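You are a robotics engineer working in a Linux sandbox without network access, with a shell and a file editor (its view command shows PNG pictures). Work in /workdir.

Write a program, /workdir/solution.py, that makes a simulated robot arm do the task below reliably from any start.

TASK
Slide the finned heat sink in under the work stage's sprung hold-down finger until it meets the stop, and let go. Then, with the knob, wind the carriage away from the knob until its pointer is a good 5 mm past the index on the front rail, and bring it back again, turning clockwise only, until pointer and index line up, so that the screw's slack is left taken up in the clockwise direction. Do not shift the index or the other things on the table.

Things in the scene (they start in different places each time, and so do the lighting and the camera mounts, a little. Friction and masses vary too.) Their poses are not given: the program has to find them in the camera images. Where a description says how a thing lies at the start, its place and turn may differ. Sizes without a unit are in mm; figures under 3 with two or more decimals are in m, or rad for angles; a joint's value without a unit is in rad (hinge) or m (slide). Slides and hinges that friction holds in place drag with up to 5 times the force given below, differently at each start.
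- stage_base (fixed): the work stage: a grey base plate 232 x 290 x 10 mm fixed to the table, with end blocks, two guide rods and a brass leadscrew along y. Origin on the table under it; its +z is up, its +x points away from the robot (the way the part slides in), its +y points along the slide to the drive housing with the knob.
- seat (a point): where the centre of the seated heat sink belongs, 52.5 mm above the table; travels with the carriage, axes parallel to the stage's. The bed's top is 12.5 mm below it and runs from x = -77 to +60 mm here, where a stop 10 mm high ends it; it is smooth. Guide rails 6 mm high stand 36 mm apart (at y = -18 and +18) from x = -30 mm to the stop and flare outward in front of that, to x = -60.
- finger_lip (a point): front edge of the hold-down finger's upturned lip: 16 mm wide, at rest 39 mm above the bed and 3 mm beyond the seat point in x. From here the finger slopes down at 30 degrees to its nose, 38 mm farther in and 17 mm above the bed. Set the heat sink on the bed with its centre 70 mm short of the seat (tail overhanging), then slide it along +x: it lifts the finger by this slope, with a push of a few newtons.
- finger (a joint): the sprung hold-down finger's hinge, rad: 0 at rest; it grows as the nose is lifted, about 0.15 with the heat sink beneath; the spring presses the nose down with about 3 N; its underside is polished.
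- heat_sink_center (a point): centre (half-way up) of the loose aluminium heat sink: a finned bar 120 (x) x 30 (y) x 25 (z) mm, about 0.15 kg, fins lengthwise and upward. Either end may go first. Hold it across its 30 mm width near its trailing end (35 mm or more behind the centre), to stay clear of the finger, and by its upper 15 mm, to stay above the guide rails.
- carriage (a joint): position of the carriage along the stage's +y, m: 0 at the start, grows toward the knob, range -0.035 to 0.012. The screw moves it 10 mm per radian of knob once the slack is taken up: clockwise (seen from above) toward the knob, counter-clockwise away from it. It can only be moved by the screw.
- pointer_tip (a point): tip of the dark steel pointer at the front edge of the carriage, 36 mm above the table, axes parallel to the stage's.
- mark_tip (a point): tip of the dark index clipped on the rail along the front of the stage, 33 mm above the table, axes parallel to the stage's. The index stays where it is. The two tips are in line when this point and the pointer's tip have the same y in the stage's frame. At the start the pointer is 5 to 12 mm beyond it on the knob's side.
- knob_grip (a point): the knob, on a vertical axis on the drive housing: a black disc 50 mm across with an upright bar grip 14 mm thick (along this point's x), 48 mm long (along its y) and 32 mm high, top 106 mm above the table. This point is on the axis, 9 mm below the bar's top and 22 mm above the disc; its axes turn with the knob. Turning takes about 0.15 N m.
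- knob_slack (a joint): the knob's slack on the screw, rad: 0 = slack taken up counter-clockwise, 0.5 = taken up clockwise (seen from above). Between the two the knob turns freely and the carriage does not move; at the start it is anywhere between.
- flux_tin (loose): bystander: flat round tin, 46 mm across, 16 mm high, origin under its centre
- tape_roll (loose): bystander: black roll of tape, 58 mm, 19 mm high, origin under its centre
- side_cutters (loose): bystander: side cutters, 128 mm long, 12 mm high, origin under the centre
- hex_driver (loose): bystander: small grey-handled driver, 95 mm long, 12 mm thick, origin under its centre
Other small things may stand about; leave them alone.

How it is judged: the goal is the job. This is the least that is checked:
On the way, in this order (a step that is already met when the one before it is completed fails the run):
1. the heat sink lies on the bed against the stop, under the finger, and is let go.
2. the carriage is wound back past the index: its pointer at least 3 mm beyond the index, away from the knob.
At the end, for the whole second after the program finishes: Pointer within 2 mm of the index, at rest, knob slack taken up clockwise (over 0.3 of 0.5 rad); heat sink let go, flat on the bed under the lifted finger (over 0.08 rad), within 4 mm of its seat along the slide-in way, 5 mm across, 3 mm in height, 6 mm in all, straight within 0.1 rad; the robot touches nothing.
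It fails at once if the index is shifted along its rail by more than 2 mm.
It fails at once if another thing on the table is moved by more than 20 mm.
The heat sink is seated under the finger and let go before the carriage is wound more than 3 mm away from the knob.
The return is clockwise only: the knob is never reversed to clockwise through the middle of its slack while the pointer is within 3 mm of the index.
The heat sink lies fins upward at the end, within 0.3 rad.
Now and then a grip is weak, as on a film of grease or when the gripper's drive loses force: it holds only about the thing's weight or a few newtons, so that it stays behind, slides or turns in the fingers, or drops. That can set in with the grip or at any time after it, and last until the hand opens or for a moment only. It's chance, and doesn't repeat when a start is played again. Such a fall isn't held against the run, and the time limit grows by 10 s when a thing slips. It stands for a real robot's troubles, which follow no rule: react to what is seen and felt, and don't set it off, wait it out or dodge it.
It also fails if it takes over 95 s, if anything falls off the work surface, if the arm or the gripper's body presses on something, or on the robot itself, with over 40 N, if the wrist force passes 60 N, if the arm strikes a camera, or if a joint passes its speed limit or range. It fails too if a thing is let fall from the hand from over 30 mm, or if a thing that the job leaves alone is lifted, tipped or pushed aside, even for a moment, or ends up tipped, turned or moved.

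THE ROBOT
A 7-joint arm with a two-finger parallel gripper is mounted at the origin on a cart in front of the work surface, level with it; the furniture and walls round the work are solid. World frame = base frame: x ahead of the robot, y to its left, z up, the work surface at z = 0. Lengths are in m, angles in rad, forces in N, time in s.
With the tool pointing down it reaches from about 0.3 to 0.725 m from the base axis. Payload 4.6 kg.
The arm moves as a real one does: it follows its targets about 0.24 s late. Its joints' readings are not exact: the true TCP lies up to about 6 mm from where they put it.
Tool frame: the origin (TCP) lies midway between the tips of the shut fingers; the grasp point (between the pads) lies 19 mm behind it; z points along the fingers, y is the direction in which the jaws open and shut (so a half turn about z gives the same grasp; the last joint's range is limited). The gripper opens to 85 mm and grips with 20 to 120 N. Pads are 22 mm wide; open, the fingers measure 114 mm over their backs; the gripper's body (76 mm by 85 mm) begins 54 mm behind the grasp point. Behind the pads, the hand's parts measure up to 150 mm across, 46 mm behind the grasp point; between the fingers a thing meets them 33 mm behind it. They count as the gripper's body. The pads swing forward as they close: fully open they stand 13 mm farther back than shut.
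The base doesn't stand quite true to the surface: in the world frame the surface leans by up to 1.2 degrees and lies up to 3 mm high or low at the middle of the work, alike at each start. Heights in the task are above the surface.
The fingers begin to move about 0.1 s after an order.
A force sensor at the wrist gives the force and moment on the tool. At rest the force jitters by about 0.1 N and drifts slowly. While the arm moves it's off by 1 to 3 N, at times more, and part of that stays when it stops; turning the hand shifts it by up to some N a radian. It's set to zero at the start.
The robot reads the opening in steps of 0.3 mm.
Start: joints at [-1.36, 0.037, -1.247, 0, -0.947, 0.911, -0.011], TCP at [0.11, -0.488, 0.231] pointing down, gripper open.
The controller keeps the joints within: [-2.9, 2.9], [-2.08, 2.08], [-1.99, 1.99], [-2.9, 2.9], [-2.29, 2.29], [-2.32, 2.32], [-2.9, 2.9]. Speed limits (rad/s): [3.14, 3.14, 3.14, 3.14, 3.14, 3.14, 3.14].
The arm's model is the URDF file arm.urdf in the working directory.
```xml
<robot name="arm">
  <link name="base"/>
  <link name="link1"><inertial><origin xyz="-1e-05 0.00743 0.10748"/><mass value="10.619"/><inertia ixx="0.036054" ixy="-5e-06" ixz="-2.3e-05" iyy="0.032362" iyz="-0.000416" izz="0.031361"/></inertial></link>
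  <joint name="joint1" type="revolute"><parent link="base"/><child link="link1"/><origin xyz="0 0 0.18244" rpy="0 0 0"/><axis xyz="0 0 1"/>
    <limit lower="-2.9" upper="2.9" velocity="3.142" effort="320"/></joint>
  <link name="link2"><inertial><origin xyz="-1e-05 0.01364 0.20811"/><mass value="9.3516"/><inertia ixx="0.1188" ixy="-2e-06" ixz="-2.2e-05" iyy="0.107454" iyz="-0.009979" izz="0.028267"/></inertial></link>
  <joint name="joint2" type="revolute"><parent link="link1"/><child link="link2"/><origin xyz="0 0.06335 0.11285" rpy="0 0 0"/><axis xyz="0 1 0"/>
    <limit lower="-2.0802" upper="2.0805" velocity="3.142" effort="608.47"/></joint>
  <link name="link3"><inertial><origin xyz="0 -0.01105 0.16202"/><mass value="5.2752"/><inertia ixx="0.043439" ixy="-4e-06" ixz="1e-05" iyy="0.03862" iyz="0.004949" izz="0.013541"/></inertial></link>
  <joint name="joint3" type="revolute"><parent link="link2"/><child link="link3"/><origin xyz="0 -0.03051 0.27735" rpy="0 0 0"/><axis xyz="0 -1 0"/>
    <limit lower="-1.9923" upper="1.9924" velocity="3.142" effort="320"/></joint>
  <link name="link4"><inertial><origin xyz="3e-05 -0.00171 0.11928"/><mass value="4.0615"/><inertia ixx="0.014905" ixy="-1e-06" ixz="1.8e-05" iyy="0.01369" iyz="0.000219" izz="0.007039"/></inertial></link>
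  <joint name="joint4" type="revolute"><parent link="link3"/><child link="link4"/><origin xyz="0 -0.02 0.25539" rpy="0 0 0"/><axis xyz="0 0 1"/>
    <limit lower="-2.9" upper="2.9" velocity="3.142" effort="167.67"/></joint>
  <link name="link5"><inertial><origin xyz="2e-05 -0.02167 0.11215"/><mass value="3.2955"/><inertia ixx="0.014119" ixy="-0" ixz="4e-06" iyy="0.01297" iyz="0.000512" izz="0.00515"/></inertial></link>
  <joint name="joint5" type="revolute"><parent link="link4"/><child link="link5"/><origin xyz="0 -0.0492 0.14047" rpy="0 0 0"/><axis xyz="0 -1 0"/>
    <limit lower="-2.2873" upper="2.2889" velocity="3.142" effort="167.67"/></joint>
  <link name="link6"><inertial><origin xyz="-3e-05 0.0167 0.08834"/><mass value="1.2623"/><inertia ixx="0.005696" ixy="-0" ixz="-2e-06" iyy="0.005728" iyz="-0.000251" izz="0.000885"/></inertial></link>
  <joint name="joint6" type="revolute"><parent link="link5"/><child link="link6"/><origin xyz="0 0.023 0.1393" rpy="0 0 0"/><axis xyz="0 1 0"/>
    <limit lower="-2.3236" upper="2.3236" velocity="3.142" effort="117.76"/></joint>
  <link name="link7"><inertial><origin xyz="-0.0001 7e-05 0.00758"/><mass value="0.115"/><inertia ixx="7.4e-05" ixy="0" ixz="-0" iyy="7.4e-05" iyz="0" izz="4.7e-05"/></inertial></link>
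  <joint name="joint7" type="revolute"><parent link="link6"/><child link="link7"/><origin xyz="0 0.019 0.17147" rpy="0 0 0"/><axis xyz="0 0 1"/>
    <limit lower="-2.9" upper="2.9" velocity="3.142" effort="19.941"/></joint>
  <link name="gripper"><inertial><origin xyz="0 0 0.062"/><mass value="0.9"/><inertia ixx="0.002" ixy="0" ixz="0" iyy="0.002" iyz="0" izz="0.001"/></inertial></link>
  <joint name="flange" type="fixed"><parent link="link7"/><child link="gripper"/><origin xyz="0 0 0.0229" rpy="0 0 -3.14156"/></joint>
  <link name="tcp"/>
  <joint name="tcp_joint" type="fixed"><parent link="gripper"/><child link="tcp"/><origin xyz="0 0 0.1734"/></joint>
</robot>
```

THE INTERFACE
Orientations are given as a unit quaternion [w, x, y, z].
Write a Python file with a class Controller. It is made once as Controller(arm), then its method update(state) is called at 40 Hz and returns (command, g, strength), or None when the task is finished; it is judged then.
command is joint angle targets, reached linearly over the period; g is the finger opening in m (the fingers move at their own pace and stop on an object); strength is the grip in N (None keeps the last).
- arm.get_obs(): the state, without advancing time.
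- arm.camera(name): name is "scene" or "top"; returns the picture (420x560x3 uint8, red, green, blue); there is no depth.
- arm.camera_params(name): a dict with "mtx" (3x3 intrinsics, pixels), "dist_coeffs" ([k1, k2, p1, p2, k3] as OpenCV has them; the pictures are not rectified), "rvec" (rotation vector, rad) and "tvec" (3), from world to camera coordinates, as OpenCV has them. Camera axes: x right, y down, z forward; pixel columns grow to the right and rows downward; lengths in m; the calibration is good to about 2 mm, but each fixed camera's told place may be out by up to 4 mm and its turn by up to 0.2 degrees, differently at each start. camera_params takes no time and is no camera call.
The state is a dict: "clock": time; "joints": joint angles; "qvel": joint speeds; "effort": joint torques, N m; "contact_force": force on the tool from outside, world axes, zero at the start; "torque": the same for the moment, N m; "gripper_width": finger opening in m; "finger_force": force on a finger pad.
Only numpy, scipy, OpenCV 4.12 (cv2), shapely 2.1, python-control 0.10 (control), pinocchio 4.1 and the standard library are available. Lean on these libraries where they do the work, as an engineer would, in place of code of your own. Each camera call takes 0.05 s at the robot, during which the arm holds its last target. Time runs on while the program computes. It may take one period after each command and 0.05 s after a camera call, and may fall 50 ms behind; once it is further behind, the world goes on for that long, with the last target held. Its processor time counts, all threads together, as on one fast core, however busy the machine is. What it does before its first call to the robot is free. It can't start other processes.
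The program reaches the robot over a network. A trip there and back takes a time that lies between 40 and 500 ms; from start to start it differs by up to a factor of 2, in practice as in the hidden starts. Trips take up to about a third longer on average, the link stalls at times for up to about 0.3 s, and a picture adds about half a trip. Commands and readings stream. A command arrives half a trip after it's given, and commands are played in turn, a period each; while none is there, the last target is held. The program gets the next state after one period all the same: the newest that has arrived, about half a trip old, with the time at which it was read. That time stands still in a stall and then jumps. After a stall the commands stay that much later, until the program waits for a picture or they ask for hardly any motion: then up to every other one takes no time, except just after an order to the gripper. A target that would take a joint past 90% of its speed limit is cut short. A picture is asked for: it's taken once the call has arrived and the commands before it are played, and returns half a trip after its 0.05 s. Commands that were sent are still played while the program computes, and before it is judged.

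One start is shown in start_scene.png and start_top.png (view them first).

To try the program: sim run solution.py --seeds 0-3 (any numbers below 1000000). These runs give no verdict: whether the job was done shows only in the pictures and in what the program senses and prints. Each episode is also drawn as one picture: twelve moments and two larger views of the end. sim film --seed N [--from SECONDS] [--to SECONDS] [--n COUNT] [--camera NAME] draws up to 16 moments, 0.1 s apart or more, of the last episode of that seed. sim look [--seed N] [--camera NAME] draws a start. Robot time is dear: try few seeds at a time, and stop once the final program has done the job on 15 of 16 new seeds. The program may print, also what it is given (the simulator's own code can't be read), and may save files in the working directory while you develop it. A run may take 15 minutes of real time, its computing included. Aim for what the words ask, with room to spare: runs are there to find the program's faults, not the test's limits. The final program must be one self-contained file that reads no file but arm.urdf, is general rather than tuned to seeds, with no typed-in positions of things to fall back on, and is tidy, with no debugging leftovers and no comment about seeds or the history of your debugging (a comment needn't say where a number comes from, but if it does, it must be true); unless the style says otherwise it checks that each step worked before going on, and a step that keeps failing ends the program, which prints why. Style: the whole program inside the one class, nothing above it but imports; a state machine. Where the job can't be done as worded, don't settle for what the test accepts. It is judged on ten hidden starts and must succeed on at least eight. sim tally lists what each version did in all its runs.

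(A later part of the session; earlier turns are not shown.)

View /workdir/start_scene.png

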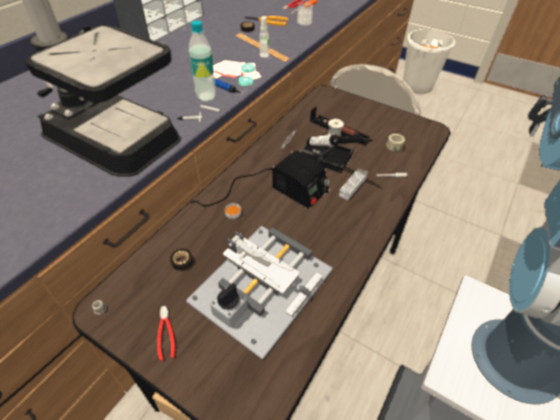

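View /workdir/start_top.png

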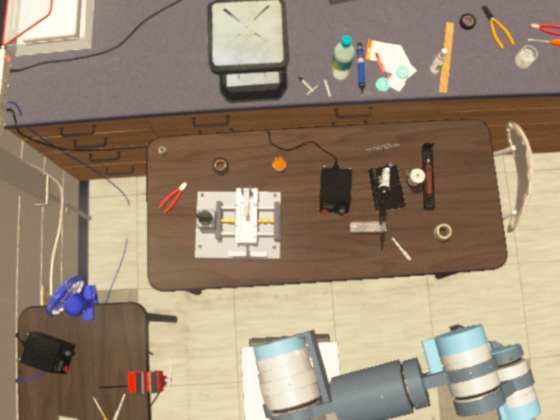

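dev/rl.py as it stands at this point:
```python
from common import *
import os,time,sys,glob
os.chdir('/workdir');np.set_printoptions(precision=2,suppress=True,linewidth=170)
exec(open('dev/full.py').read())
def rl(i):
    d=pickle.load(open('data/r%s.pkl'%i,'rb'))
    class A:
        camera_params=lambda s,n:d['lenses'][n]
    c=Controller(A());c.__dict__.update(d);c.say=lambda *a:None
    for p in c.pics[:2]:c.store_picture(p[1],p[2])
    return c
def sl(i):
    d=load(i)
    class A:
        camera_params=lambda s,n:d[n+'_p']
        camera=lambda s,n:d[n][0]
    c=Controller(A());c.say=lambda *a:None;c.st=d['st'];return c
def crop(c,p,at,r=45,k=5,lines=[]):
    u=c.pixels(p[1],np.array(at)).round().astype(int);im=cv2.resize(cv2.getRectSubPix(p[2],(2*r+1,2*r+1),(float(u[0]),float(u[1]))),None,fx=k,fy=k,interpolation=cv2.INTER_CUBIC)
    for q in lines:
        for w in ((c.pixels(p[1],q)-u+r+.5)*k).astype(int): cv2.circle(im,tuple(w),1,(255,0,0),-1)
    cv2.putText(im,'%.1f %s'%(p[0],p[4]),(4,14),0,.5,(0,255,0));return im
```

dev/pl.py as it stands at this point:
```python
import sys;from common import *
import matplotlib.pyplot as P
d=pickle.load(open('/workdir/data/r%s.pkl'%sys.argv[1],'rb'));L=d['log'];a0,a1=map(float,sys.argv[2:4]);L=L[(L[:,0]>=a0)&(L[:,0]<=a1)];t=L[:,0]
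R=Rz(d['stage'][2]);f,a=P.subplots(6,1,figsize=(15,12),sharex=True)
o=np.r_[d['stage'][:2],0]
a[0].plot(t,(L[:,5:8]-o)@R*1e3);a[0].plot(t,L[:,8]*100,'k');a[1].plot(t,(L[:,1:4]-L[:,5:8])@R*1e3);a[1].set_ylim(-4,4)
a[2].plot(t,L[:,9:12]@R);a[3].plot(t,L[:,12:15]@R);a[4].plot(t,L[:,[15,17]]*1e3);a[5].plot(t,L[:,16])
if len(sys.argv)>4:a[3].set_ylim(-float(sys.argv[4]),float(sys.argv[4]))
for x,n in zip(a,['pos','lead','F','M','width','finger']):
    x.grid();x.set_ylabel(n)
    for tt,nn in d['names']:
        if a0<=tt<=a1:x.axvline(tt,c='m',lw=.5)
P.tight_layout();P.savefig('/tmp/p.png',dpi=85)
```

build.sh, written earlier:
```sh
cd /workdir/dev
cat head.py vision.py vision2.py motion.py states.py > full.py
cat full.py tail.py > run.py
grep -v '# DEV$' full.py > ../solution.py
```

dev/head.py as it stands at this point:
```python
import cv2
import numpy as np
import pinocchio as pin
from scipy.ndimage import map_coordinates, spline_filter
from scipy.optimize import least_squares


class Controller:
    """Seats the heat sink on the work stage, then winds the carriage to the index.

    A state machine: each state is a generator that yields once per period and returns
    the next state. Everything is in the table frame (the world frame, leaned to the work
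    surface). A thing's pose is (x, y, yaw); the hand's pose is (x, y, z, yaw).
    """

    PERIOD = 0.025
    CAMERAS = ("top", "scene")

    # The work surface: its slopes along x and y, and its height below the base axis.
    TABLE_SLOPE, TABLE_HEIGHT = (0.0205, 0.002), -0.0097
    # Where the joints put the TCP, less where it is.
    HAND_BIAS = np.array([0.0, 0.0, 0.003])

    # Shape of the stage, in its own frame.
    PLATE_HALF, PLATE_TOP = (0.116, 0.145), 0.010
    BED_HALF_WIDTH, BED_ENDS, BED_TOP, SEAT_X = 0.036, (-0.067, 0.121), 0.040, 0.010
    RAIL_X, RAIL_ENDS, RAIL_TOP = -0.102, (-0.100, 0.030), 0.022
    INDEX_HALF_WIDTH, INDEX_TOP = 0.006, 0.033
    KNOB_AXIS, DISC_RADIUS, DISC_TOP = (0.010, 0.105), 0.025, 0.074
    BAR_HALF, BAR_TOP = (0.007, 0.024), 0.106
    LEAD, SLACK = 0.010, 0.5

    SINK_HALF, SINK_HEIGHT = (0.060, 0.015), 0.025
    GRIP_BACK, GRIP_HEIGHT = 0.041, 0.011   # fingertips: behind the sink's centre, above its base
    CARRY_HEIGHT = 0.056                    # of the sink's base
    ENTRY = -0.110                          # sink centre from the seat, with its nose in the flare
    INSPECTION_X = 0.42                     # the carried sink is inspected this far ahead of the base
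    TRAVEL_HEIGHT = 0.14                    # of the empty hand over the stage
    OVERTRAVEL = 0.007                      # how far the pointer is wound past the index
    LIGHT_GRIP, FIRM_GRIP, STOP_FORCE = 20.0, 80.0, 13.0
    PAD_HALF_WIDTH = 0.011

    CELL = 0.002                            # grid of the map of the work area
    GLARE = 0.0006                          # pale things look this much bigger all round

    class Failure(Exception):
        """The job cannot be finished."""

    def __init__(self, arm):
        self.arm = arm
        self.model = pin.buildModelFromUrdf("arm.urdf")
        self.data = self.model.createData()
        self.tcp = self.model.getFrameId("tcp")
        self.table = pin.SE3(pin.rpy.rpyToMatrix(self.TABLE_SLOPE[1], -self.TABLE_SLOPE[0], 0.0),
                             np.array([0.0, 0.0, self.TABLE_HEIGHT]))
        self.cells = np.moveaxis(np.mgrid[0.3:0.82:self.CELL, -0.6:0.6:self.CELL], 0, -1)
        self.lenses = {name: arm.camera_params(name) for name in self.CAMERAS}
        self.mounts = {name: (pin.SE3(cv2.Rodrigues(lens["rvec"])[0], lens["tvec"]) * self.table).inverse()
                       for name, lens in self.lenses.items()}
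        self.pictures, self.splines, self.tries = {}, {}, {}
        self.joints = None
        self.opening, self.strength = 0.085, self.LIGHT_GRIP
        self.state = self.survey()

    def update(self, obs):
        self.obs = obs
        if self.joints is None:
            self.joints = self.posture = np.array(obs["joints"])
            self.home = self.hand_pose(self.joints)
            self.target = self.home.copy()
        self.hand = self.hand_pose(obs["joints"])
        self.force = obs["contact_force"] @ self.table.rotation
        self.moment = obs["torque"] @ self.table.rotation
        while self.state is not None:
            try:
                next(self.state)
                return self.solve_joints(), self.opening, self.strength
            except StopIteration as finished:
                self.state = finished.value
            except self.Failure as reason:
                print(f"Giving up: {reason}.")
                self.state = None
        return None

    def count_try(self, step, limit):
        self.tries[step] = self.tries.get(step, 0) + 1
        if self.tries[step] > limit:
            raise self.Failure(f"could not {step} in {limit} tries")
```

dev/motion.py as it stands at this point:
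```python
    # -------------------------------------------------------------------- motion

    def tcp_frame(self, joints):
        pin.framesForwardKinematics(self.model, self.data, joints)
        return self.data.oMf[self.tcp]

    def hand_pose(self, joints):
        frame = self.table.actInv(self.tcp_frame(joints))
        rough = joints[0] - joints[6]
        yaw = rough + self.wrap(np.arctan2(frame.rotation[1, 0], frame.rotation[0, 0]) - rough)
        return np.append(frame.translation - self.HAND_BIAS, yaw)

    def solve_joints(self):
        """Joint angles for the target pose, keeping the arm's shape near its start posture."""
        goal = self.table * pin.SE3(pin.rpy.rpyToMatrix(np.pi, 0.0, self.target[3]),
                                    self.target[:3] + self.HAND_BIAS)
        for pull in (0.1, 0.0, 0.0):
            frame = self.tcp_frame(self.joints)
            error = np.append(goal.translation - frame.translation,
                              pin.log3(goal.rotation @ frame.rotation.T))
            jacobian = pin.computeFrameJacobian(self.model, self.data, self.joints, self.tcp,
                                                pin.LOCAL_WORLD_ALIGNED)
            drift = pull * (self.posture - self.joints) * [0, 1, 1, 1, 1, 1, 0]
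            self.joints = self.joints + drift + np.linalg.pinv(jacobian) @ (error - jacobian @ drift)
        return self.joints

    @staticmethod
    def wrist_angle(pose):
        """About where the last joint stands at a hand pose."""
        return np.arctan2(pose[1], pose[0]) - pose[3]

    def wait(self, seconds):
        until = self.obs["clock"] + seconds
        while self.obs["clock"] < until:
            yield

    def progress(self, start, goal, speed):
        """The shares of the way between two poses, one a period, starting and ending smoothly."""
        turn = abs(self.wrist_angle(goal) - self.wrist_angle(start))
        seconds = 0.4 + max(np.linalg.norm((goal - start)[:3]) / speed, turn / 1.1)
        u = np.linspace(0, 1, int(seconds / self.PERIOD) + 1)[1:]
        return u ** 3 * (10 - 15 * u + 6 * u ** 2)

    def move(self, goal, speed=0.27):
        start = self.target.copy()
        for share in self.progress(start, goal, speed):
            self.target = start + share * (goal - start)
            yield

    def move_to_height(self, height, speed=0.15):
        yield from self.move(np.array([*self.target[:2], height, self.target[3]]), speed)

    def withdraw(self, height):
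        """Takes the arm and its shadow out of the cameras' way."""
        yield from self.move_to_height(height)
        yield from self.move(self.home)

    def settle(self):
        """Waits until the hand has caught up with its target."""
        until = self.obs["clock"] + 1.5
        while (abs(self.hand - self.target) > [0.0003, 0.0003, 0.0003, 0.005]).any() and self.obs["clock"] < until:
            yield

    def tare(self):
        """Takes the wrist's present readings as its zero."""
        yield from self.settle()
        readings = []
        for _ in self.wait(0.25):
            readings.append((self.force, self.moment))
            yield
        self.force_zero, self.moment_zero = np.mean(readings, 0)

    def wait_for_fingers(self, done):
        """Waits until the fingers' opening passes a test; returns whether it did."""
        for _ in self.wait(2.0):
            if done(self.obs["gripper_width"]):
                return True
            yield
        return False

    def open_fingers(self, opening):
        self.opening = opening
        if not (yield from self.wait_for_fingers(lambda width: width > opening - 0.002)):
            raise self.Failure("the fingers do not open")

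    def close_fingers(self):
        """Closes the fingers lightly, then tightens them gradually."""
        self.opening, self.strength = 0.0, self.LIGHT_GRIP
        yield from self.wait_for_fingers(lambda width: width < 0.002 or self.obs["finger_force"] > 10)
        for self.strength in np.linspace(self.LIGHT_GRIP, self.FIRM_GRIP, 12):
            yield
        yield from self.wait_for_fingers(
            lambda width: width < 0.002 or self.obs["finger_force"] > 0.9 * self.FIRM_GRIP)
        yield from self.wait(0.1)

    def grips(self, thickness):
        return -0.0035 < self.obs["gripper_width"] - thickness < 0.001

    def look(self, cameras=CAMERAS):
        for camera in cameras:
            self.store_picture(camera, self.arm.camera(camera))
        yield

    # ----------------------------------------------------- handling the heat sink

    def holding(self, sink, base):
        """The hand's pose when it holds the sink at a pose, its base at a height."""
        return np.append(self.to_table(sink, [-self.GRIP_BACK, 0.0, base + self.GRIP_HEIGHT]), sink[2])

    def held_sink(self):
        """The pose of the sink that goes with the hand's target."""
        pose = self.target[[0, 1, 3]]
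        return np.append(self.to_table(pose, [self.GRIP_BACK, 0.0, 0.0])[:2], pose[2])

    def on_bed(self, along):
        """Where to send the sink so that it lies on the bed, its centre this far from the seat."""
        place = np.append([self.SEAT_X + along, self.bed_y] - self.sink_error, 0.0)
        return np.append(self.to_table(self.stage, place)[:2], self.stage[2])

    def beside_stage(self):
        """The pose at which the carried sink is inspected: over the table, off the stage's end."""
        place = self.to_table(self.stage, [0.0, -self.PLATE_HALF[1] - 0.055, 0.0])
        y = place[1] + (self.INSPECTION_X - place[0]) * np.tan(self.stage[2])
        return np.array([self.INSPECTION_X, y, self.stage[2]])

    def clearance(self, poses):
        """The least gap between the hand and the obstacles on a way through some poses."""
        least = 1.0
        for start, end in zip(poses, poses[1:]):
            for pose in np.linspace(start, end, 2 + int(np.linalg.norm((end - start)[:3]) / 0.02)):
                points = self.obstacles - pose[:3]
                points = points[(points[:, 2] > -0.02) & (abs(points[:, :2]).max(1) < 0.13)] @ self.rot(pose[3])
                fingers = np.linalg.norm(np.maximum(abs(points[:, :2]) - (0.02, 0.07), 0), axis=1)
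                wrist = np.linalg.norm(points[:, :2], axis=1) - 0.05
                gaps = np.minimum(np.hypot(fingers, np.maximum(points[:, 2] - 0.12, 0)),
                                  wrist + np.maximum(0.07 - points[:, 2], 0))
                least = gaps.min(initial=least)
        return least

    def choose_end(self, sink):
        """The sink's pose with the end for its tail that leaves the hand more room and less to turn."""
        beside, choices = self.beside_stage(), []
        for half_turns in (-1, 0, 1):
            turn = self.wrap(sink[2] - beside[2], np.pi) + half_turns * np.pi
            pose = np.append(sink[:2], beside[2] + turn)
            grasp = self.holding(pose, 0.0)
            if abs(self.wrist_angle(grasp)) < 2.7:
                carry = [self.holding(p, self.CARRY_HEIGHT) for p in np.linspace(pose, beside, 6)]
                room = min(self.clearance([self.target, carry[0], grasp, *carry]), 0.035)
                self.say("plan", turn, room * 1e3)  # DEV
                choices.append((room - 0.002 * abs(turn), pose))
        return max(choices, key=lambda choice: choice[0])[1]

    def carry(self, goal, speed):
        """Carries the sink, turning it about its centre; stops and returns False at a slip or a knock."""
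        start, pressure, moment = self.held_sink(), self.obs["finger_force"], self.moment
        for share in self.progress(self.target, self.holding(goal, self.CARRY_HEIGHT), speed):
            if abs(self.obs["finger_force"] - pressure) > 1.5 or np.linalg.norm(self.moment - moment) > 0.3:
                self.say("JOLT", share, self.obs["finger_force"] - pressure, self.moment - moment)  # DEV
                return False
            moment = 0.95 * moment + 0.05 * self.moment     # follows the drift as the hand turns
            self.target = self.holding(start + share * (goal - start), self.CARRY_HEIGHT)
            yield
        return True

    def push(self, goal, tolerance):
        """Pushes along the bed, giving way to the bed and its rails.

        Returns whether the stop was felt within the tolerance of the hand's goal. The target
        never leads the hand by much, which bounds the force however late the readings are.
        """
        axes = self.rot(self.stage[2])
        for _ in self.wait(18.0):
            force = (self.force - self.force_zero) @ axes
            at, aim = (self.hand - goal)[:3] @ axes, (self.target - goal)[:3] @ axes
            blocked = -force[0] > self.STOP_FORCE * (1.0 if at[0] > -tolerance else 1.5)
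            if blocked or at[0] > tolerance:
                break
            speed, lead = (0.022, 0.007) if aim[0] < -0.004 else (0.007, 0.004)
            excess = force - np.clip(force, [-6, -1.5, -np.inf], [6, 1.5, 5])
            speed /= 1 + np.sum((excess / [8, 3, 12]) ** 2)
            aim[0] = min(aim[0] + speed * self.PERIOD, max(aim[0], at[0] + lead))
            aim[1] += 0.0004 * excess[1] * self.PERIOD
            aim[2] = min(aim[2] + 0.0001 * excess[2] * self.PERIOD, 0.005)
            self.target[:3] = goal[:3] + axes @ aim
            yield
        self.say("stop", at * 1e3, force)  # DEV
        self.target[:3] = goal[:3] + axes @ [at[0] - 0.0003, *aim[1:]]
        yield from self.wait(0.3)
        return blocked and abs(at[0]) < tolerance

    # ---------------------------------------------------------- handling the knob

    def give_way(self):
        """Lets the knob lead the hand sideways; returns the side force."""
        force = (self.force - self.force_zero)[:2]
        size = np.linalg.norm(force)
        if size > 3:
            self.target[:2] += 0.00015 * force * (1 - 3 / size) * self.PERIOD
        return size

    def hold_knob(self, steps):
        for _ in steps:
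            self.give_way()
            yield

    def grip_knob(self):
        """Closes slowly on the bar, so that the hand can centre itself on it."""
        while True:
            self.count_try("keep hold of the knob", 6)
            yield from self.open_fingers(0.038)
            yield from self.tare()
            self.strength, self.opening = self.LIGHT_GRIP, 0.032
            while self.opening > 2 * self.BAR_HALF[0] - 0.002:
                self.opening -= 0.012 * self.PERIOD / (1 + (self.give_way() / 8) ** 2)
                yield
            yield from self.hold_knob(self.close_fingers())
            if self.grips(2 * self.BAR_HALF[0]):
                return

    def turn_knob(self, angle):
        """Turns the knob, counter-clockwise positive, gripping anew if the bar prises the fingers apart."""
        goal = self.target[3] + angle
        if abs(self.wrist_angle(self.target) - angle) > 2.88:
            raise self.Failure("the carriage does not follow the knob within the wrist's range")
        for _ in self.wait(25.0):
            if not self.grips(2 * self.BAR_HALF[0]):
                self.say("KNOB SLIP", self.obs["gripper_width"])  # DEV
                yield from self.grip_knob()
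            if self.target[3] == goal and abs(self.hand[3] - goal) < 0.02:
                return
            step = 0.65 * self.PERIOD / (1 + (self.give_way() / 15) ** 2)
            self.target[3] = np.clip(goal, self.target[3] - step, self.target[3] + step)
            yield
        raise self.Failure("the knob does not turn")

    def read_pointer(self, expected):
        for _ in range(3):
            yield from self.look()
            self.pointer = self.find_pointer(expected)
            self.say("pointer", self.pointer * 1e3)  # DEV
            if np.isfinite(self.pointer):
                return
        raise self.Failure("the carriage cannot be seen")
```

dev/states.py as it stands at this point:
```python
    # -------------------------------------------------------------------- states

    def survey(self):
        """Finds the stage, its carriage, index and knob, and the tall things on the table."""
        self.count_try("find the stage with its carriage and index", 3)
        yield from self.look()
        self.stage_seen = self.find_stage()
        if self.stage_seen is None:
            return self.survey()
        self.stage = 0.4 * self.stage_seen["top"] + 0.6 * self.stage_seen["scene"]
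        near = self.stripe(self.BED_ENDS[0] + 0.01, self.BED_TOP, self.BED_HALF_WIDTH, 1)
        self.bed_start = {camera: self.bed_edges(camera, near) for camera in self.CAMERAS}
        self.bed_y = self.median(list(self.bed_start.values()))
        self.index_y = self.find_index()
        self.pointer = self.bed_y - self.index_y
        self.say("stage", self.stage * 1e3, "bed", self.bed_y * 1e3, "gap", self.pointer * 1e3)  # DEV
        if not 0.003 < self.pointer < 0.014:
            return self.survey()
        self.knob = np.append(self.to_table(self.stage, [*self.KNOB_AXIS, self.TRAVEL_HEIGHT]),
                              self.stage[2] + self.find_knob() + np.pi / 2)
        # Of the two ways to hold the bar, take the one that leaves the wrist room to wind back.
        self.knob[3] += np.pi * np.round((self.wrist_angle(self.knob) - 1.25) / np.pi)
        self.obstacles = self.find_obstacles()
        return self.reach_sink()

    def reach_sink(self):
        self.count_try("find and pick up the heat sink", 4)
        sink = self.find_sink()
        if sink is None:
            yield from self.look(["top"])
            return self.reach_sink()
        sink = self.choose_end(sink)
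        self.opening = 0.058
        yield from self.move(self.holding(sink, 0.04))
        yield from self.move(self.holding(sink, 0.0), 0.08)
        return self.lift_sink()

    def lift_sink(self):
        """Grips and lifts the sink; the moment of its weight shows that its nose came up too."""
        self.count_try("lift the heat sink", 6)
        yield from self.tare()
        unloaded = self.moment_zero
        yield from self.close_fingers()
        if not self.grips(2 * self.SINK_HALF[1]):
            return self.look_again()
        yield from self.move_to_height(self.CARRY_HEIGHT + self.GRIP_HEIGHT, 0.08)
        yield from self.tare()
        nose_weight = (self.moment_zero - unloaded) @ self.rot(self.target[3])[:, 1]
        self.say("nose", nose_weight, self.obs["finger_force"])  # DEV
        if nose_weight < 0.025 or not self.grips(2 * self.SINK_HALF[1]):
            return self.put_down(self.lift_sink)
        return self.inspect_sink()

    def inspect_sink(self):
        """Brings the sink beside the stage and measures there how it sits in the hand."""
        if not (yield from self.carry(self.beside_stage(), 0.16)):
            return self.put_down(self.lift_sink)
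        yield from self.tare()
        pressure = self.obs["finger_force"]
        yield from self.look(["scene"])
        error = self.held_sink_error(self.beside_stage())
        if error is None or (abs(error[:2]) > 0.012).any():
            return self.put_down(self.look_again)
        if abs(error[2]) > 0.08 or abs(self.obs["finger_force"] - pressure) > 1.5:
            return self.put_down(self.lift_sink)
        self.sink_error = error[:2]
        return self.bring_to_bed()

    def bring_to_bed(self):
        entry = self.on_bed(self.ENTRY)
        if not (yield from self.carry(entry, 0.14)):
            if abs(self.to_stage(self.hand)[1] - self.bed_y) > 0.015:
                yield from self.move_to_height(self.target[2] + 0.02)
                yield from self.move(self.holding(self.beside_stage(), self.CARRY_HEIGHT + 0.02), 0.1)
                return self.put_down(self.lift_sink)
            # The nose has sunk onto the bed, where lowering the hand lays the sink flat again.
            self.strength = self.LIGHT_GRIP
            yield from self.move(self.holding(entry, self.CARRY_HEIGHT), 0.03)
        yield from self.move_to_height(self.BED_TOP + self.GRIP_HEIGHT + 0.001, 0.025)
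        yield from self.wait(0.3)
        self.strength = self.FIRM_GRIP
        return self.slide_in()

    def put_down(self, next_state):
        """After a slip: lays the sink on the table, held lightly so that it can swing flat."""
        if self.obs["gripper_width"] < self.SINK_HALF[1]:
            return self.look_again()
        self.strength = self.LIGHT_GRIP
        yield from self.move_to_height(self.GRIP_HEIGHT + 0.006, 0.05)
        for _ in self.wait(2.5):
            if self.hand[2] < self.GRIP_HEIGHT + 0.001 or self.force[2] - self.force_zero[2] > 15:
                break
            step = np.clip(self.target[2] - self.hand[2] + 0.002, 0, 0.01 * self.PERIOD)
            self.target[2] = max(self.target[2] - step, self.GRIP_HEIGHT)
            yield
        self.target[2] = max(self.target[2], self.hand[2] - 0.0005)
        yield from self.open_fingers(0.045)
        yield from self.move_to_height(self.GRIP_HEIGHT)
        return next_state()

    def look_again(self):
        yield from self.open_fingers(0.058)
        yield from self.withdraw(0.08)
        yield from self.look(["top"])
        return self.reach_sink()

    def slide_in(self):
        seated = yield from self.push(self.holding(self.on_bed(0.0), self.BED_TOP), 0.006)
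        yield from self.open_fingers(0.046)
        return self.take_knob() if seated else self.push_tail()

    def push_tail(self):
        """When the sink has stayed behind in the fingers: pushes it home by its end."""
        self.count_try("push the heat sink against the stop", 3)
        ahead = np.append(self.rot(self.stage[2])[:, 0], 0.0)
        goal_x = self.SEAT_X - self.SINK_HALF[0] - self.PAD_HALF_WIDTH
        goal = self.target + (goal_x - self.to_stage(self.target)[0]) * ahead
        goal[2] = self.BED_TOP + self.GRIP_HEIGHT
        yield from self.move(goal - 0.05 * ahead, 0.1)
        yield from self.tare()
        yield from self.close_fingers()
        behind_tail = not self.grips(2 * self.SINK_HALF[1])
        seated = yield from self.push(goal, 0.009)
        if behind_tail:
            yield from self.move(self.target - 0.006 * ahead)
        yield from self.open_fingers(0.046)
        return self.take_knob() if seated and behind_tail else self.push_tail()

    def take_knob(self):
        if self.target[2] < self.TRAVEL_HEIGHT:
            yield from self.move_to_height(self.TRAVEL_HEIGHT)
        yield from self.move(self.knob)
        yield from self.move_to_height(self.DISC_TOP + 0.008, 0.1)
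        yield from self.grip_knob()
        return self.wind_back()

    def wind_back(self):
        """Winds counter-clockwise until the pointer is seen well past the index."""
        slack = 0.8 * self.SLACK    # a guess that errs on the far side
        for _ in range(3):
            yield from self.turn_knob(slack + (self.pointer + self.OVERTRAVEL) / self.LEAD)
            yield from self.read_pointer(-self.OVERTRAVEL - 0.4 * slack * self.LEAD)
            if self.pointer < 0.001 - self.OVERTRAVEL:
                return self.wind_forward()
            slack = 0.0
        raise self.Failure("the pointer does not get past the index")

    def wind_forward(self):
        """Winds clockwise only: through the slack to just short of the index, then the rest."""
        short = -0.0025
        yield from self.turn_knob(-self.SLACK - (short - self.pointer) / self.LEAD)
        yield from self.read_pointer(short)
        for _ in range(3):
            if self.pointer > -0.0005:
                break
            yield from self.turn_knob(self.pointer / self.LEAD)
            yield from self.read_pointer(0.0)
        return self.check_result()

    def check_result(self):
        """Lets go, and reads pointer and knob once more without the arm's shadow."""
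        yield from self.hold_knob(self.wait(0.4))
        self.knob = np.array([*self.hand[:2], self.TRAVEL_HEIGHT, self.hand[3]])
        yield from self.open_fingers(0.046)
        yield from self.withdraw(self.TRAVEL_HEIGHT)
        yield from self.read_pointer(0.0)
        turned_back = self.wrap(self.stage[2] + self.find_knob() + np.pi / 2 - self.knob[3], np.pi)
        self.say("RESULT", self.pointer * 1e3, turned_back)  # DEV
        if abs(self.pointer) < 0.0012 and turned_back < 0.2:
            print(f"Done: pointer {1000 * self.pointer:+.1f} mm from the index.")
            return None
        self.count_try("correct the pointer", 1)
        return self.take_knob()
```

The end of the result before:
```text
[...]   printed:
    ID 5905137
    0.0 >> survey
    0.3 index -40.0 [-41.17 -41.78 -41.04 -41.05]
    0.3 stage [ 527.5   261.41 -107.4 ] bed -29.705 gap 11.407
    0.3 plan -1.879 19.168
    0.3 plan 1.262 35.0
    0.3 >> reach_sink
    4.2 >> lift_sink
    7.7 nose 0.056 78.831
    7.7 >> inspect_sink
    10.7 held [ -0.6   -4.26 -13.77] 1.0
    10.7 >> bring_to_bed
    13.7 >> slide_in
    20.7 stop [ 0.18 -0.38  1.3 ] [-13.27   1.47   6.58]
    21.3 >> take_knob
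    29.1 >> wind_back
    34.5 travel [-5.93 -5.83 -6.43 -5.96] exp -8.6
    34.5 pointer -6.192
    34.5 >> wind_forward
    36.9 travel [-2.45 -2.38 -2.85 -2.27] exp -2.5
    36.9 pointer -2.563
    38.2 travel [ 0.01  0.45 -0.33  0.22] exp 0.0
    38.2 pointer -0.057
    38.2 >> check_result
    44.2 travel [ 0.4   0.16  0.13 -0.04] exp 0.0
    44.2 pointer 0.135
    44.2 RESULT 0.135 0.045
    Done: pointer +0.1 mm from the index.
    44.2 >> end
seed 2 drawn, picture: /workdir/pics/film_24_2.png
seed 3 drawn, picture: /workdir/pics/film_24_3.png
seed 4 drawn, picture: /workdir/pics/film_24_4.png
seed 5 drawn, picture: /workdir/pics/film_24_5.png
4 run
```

```bash
cd /workdir/dev; cat > ev.py <<'E'
from rl import *
I=[]
for i in sys.argv[1:]:
  c=rl(i);L=c.log;out=[]
  for (t0,n),(t1,_) in zip(c.names,c.names[1:]):
    m=(L[:,0]>t0)&(L[:,0]<=t1)
    if m.any():out.append('%s %.0f'%(n[:9],np.linalg.norm(L[m,9:12],axis=1).max()))
  print(i,' '.join(out),'j7 %.2f'%abs(L[:,24]).max())
  T=[t for t,n in c.names if n=='wind_back']
  if T:
    K=L[(L[:,0]>T[0])&(L[:,15]<.014)];u=np.linalg.lstsq(np.c_[np.ones(len(K)),np.exp(1j*K[:,8])],K[:,5]+1j*K[:,6])[0]
    print('   axis err',(np.r_[u[0].real,u[0].imag]-c.to_table(c.stage,[.01,.105,0])[:2])*1e3)
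  for p in c.pics[-2:]:
    c.store_picture(p[1],p[2]);G=np.dstack([*np.mgrid[.13:-.125:-.0005,.02:-.1:-.0005][:,:510,:240],np.full((510,240),.0345)])
    im=cv2.remap(p[2],c.pixels(p[1],c.to_table(c.stage_seen[p[1]],G)).astype(np.float32),None,cv2.INTER_CUBIC);u=int((.02-c.index_y)/.0005)
    im[380:500:6,u]=(255,0,0);im[360,::6]=(0,0,255);cv2.putText(im,i,(3,14),0,.5,(0,255,0));I.append(im)
save('b',grid(I,8))
E
python3 ev.py 5984436 5949255 6213093 5905137; python3 pl.py 6213093 3 12 .3; cp /tmp/p.png /tmp/a.png; python3 pl.py 5949255 10 42
```

View /tmp/b.png

View /tmp/a.png

View /tmp/p.png

```text
5984436 survey 0 reach_sin 4 lift_sink 31 inspect_s 4 bring_to_ 3 slide_in 24 take_knob 15 wind_back 24 wind_forw 15 check_res 12 j7 2.52
   axis err [ 2.23 -2.52]
5949255 survey 0 reach_sin 5 lift_sink 36 inspect_s 4 bring_to_ 4 slide_in 26 take_knob 13 wind_back 15 wind_forw 26 check_res 20 j7 1.99
   axis err [2.1  5.03]
6213093 survey 0 reach_sin 4 lift_sink 24 look_agai 4 reach_sin 5 lift_sink 36 inspect_s 3 bring_to_ 5 slide_in 21 take_knob 15 wind_back 17 wind_forw 29 check_res 22 j7 2.62
   axis err [5.19 3.02]
5905137 survey 0 reach_sin 6 lift_sink 36 inspect_s 5 bring_to_ 4 slide_in 22 take_knob 20 wind_back 14 wind_forw 23 check_res 14 j7 2.76
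   axis err [0.61 3.49]
```

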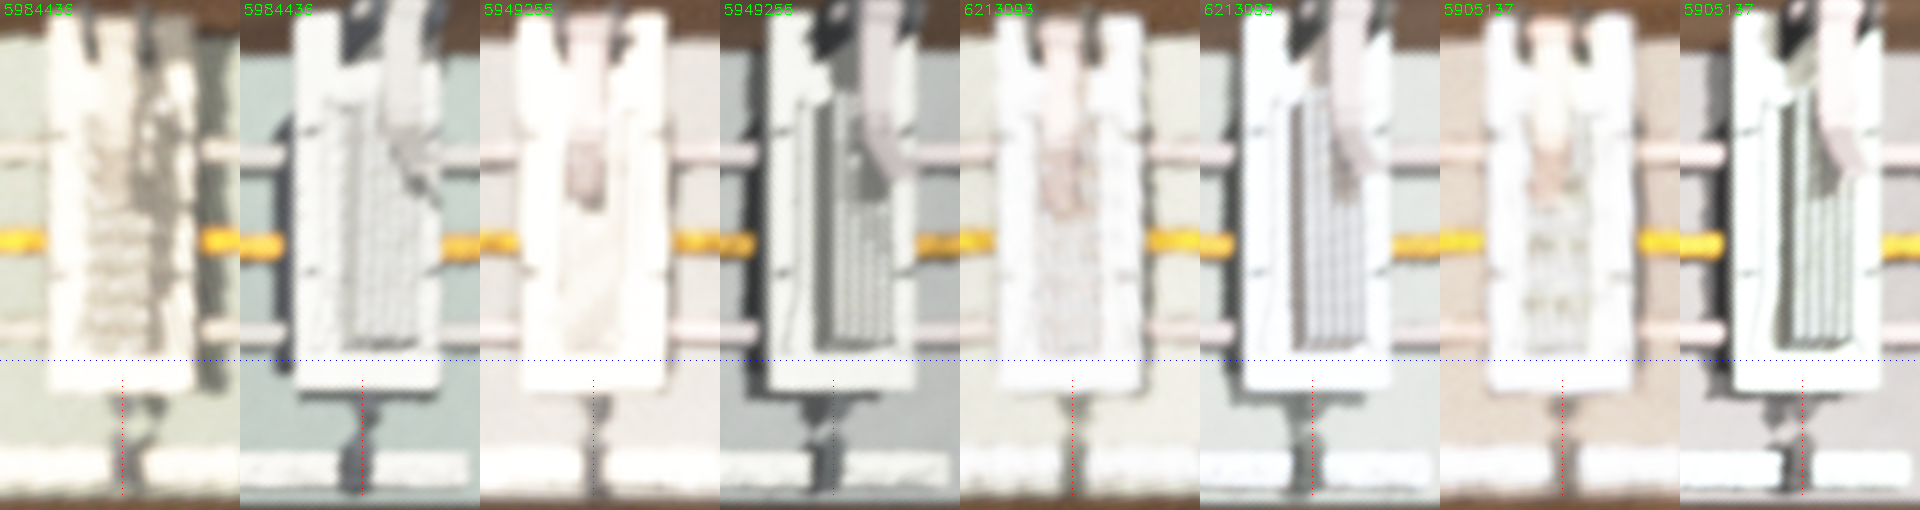

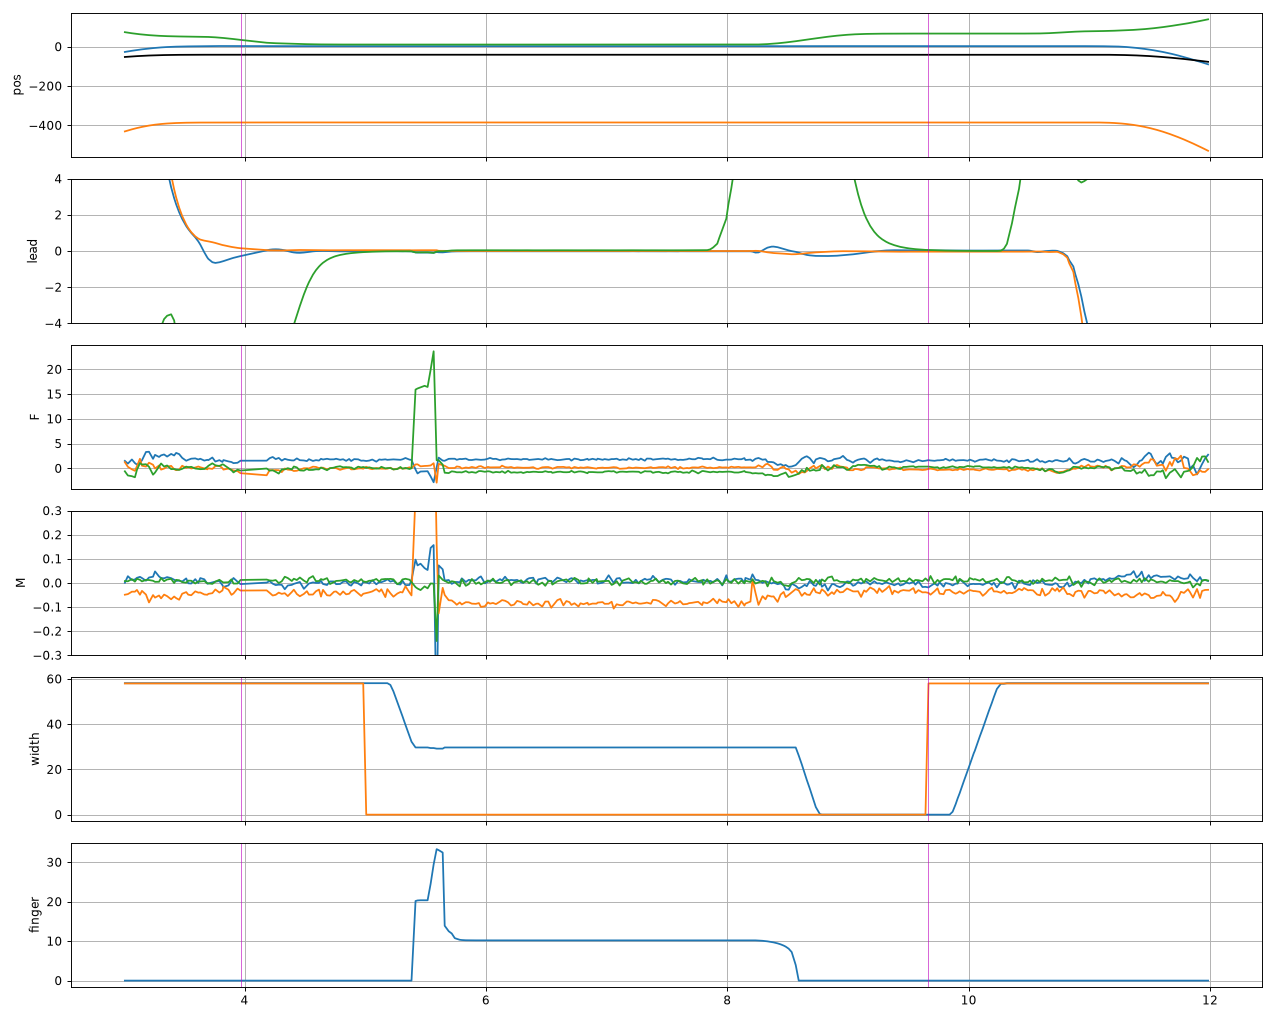

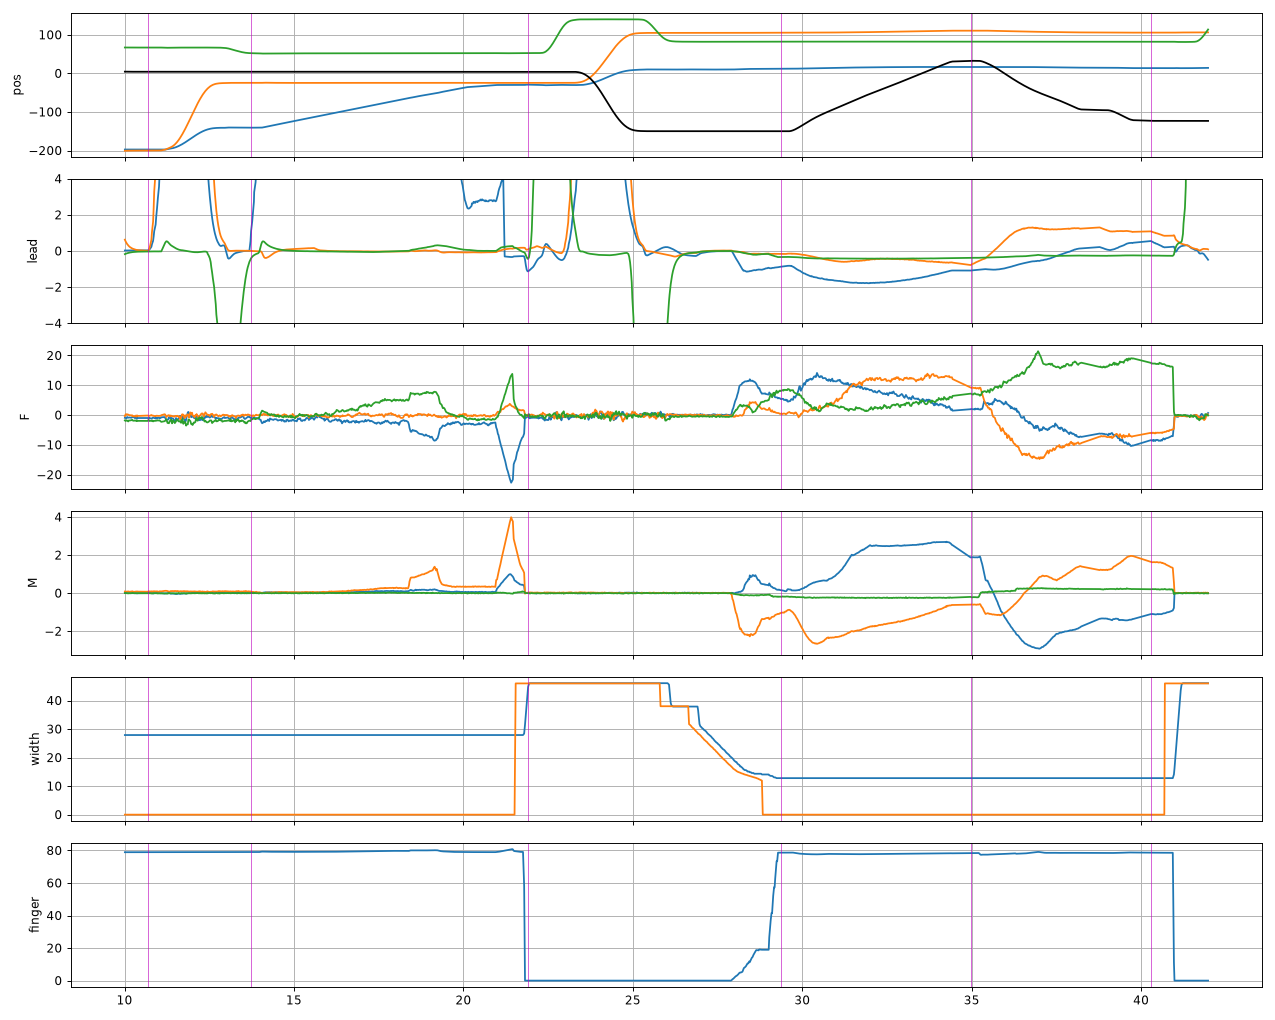

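```bash
cd /workdir/dev; cat > ed.py <<'E'
def sub(f,a,b):
    s=open(f).read();assert a in s,a;open(f,'w').write(s.replace(a,b))
def cut(f,a,b,new):
    s=open(f).read();i=s.index(a);j=s.index(b,i) if b else len(s);open(f,'w').write(s[:i]+new+s[j:])
E
python3 - <<'E'
from ed import *
sub('head.py','[0.0, 0.0, 0.003]','[0.0028, 0.0012, 0.003]')
sub('motion.py','def wait_for_fingers(self, done):','def wait_for_fingers(self, done, seconds=2.0):')
sub('motion.py','''self.wait(2.0):
            if done''','''self.wait(seconds):
            if done''')
sub('motion.py','> 0.9 * self.FIRM_GRIP)','> 0.9 * self.FIRM_GRIP, 0.7)')
sub('motion.py','''    def grips(self, thickness):
        return -0.0035 < self.obs["gripper_width"] - thickness < 0.001
''','''    def spans(self, thickness):
        """Whether the fingers have stopped on something this thick; the pads give a little."""
        return -0.0035 < self.obs["gripper_width"] - thickness < 0.001

    def grips(self, thickness):
        return self.spans(thickness) and self.obs["finger_force"] > 0.5 * self.FIRM_GRIP
''')
sub('motion.py','''        axes = self.rot(self.stage[2])
''','''        axes, held = self.rot(self.stage[2]), self.spans(2 * self.SINK_HALF[1])
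''')
sub('motion.py','if blocked or at[0] > tolerance:','if blocked or at[0] > tolerance or (held and not self.spans(2 * self.SINK_HALF[1])):')
cut('states.py','''        if not self.grips(2 * self.SINK_HALF[1]):
            return self.look_again()''','        yield from self.tare()\n        nose','''        for _ in self.move_to_height(self.CARRY_HEIGHT + self.GRIP_HEIGHT, 0.08):
            if not self.grips(2 * self.SINK_HALF[1]):
                self.say("WEAK", self.obs["finger_force"], self.obs["gripper_width"])  # DEV
                return self.put_down(self.lift_sink)
            yield
''')
sub('states.py','''        if self.obs["gripper_width"] < self.SINK_HALF[1]:
            return self.look_again()
        self.strength = self.LIGHT_GRIP
        yield from self.move_to_height(self.GRIP_HEIGHT + 0.006, 0.05)
''','''        if self.obs["gripper_width"] < self.SINK_HALF[1]:
            return self.look_again()
        self.strength = self.LIGHT_GRIP
        for _ in self.move_to_height(min(self.target[2], self.GRIP_HEIGHT + 0.006), 0.05):
            if self.obs["gripper_width"] < 0.02:
                self.target[2] = self.hand[2]
                return self.look_again()
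            yield
''')
sub('states.py','if self.obs["gripper_width"] < self.SINK_HALF[1]:','if self.hand_is_empty():')
sub('states.py','if self.obs["gripper_width"] < 0.02:','if self.hand_is_empty():')
sub('motion.py','    def held_sink(self):','''    def hand_is_empty(self):
        return self.obs["gripper_width"] < 0.8 * self.SINK_HEIGHT

    def held_sink(self):''')
sub('states.py','''        self.strength = self.FIRM_GRIP
        return self.slide_in()''','''        if self.strength < self.FIRM_GRIP:
            yield from self.close_fingers()
        return self.slide_in()''')
sub('states.py','''        seated = yield from self.push(self.holding(self.on_bed(0.0), self.BED_TOP), 0.006)
''','''        goal = self.holding(self.on_bed(0.0), self.BED_TOP)
        seated = not self.hand_is_empty() and (yield from self.push(goal, 0.006))
        # The sink is centred in the jaws, so its sideways error is the hand's, at the knob too.
        self.knob[:3] -= self.sink_error[1] * self.rot(self.stage[2])[:, 1]
''')
sub('states.py','behind_tail = not self.grips(2 * self.SINK_HALF[1])','behind_tail = self.hand_is_empty()')
sub('states.py','goal[2] = self.BED_TOP + self.GRIP_HEIGHT','goal[2] = self.BED_TOP + self.GRIP_HEIGHT - 0.001')
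sub('states.py','goal - 0.05 * ahead','goal - 0.055 * ahead')
sub('states.py','- 1.25)','- 1.2)')
for f in('motion.py','states.py'):
    s=open(f).read().replace('2 * self.SINK_HALF[1]','self.SINK_WIDTH').replace('2 * self.BAR_HALF[0]','self.BAR_THICKNESS');open(f,'w').write(s)
sub('head.py','    LEAD, SLACK','    BAR_THICKNESS = 2 * BAR_HALF[0]\n    LEAD, SLACK')
sub('head.py','    GRIP_BACK,','    SINK_WIDTH = 2 * SINK_HALF[1]\n    GRIP_BACK,')
E
cat > inj.py <<'E'
Logged=Controller
class Controller(Logged):
    # (state, seconds in, opening, duration or None = until the hand opens)
    on=None
    def update(s,o):
        r=Logged.update(s,o)
        if r is None:return r
        if s.on is None and FAULTS and s.last==FAULTS[0][0] and o['clock']-s.names[-1][0]>FAULTS[0][1]:
            s.on=list(FAULTS.pop(0));s.say('INJECT',s.on)
        if s.on:
            if s.on[3] is not None:s.on[3]-=.025
            if r[1]>.035 or (s.on[3] is not None and s.on[3]<0):s.on=None
            else:return r[0],s.on[2],r[2]
        return r
E
sh build.sh
mk(){ (cat run.py; echo "FAULTS=$2"; cat inj.py) > $1.py; }
mk fa "[('inspect_sink',.6,.0302,.15),('slide_in',3.5,.0305,None),('wind_forward',1.2,.022,None)]"
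mk fb "[('bring_to_bed',.6,.0302,.15),('slide_in',0.1,.0305,None)]"
cd ..; sim run dev/fa.py --seeds 6 | grep -v travel; sim run dev/fb.py --seeds 7| grep -v travel
```

```text
seed 6: ran (73.96 s, 0.97 s of it while the program computed)
  peaks (forces smoothed over 0.04 s; joint_speed as a share of its limit): {'wrist_N': 40.84, 'joint_speed': 0.51}
  printed:
    ID 711148
    0.0 >> survey
    0.5 index -38.0 [   nan -36.88 -38.61 -37.44]
    0.5 stage [544.05 147.42 -61.91] bed -30.217 gap 7.226
    0.5 plan -0.89 35.0
    0.5 plan 2.251 18.654
    0.5 >> reach_sink
    4.3 >> lift_sink
    8.1 nose 0.045 78.594
    8.1 >> inspect_sink
    8.7 INJECT ['inspect_sink', 0.6, 0.0302, 0.15]
    9.0 JOLT 0.772 -46.652 [-0.01 -0.01 -0.  ]
    9.0 >> put_down
    13.6 >> lift_sink
    15.7 WEAK 28.844 0.029
    15.7 >> put_down
    18.8 >> lift_sink
    22.7 nose 0.063 78.911
    22.7 >> inspect_sink
    24.5 held [ 8.92 -3.17  6.24] 1.0
    24.5 >> bring_to_bed
    27.4 >> slide_in
    31.0 INJECT ['slide_in', 3.5, 0.0305, None]
    36.0 stop [ 6.12 -0.    1.  ] [-0.57  0.32  1.36]
    36.7 >> push_tail
    44.1 stop [-2.11 -0.03 -0.03] [-13.13   0.58  13.13]
    45.4 >> take_knob
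    53.4 >> wind_back
    57.9 pointer -10.386
    57.9 >> wind_forward
    59.1 INJECT ['wind_forward', 1.2, 0.022, None]
    59.4 KNOB SLIP 0.016
    64.7 pointer -3.404
    66.4 pointer -0.071
    66.4 >> check_result
    72.4 pointer 0.236
    72.4 RESULT 0.236 0.125
    Done: pointer +0.2 mm from the index.
    72.4 >> end
seed 6 drawn, picture: /workdir/pics/film_25_6.png
1 run
seed 7: ran (34.92 s, 1.02 s of it while the program computed)
  peaks (forces smoothed over 0.04 s; joint_speed as a share of its limit): {'wrist_N': 30.64, 'joint_speed': 0.53}
  printed:
    ID 8081777
    0.0 >> survey
    0.4 index -35.0 [-36.74 -35.67 -36.32 -35.4 ]
    0.4 stage [ 604.51  130.15 -137.44] bed -29.591 gap 6.406
    0.4 plan -1.741 31.891
    0.4 plan 1.401 35.0
    0.4 >> reach_sink
    4.3 >> lift_sink
    7.8 nose 0.064 78.933
    7.8 >> inspect_sink
    11.0 held [ -2.48   1.15 -19.75] 1.0
    11.0 >> bring_to_bed
    11.7 INJECT ['bring_to_bed', 0.6, 0.0302, 0.15]
    12.1 JOLT 0.775 -20.273 [0.01 0.02 0.02]
    14.4 >> look_again
    18.2 plan -0.115 35.0
    18.2 >> reach_sink
    21.9 >> lift_sink
    23.6 WEAK 72.538 0.032
    23.6 >> put_down
    24.7 >> lift_sink
    25.7 WEAK 72.582 0.032
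    25.7 >> put_down
    26.8 >> lift_sink
    27.9 WEAK 72.664 0.032
    27.9 >> put_down
    29.1 >> lift_sink
    30.2 WEAK 72.694 0.032
    30.2 >> put_down
    31.3 >> lift_sink
    32.4 WEAK 72.753 0.032
    32.4 >> put_down
    Giving up: could not lift the heat sink in 6 tries.
    33.5 >> end
seed 7 drawn, picture: /workdir/pics/film_26_7.png
1 run
```

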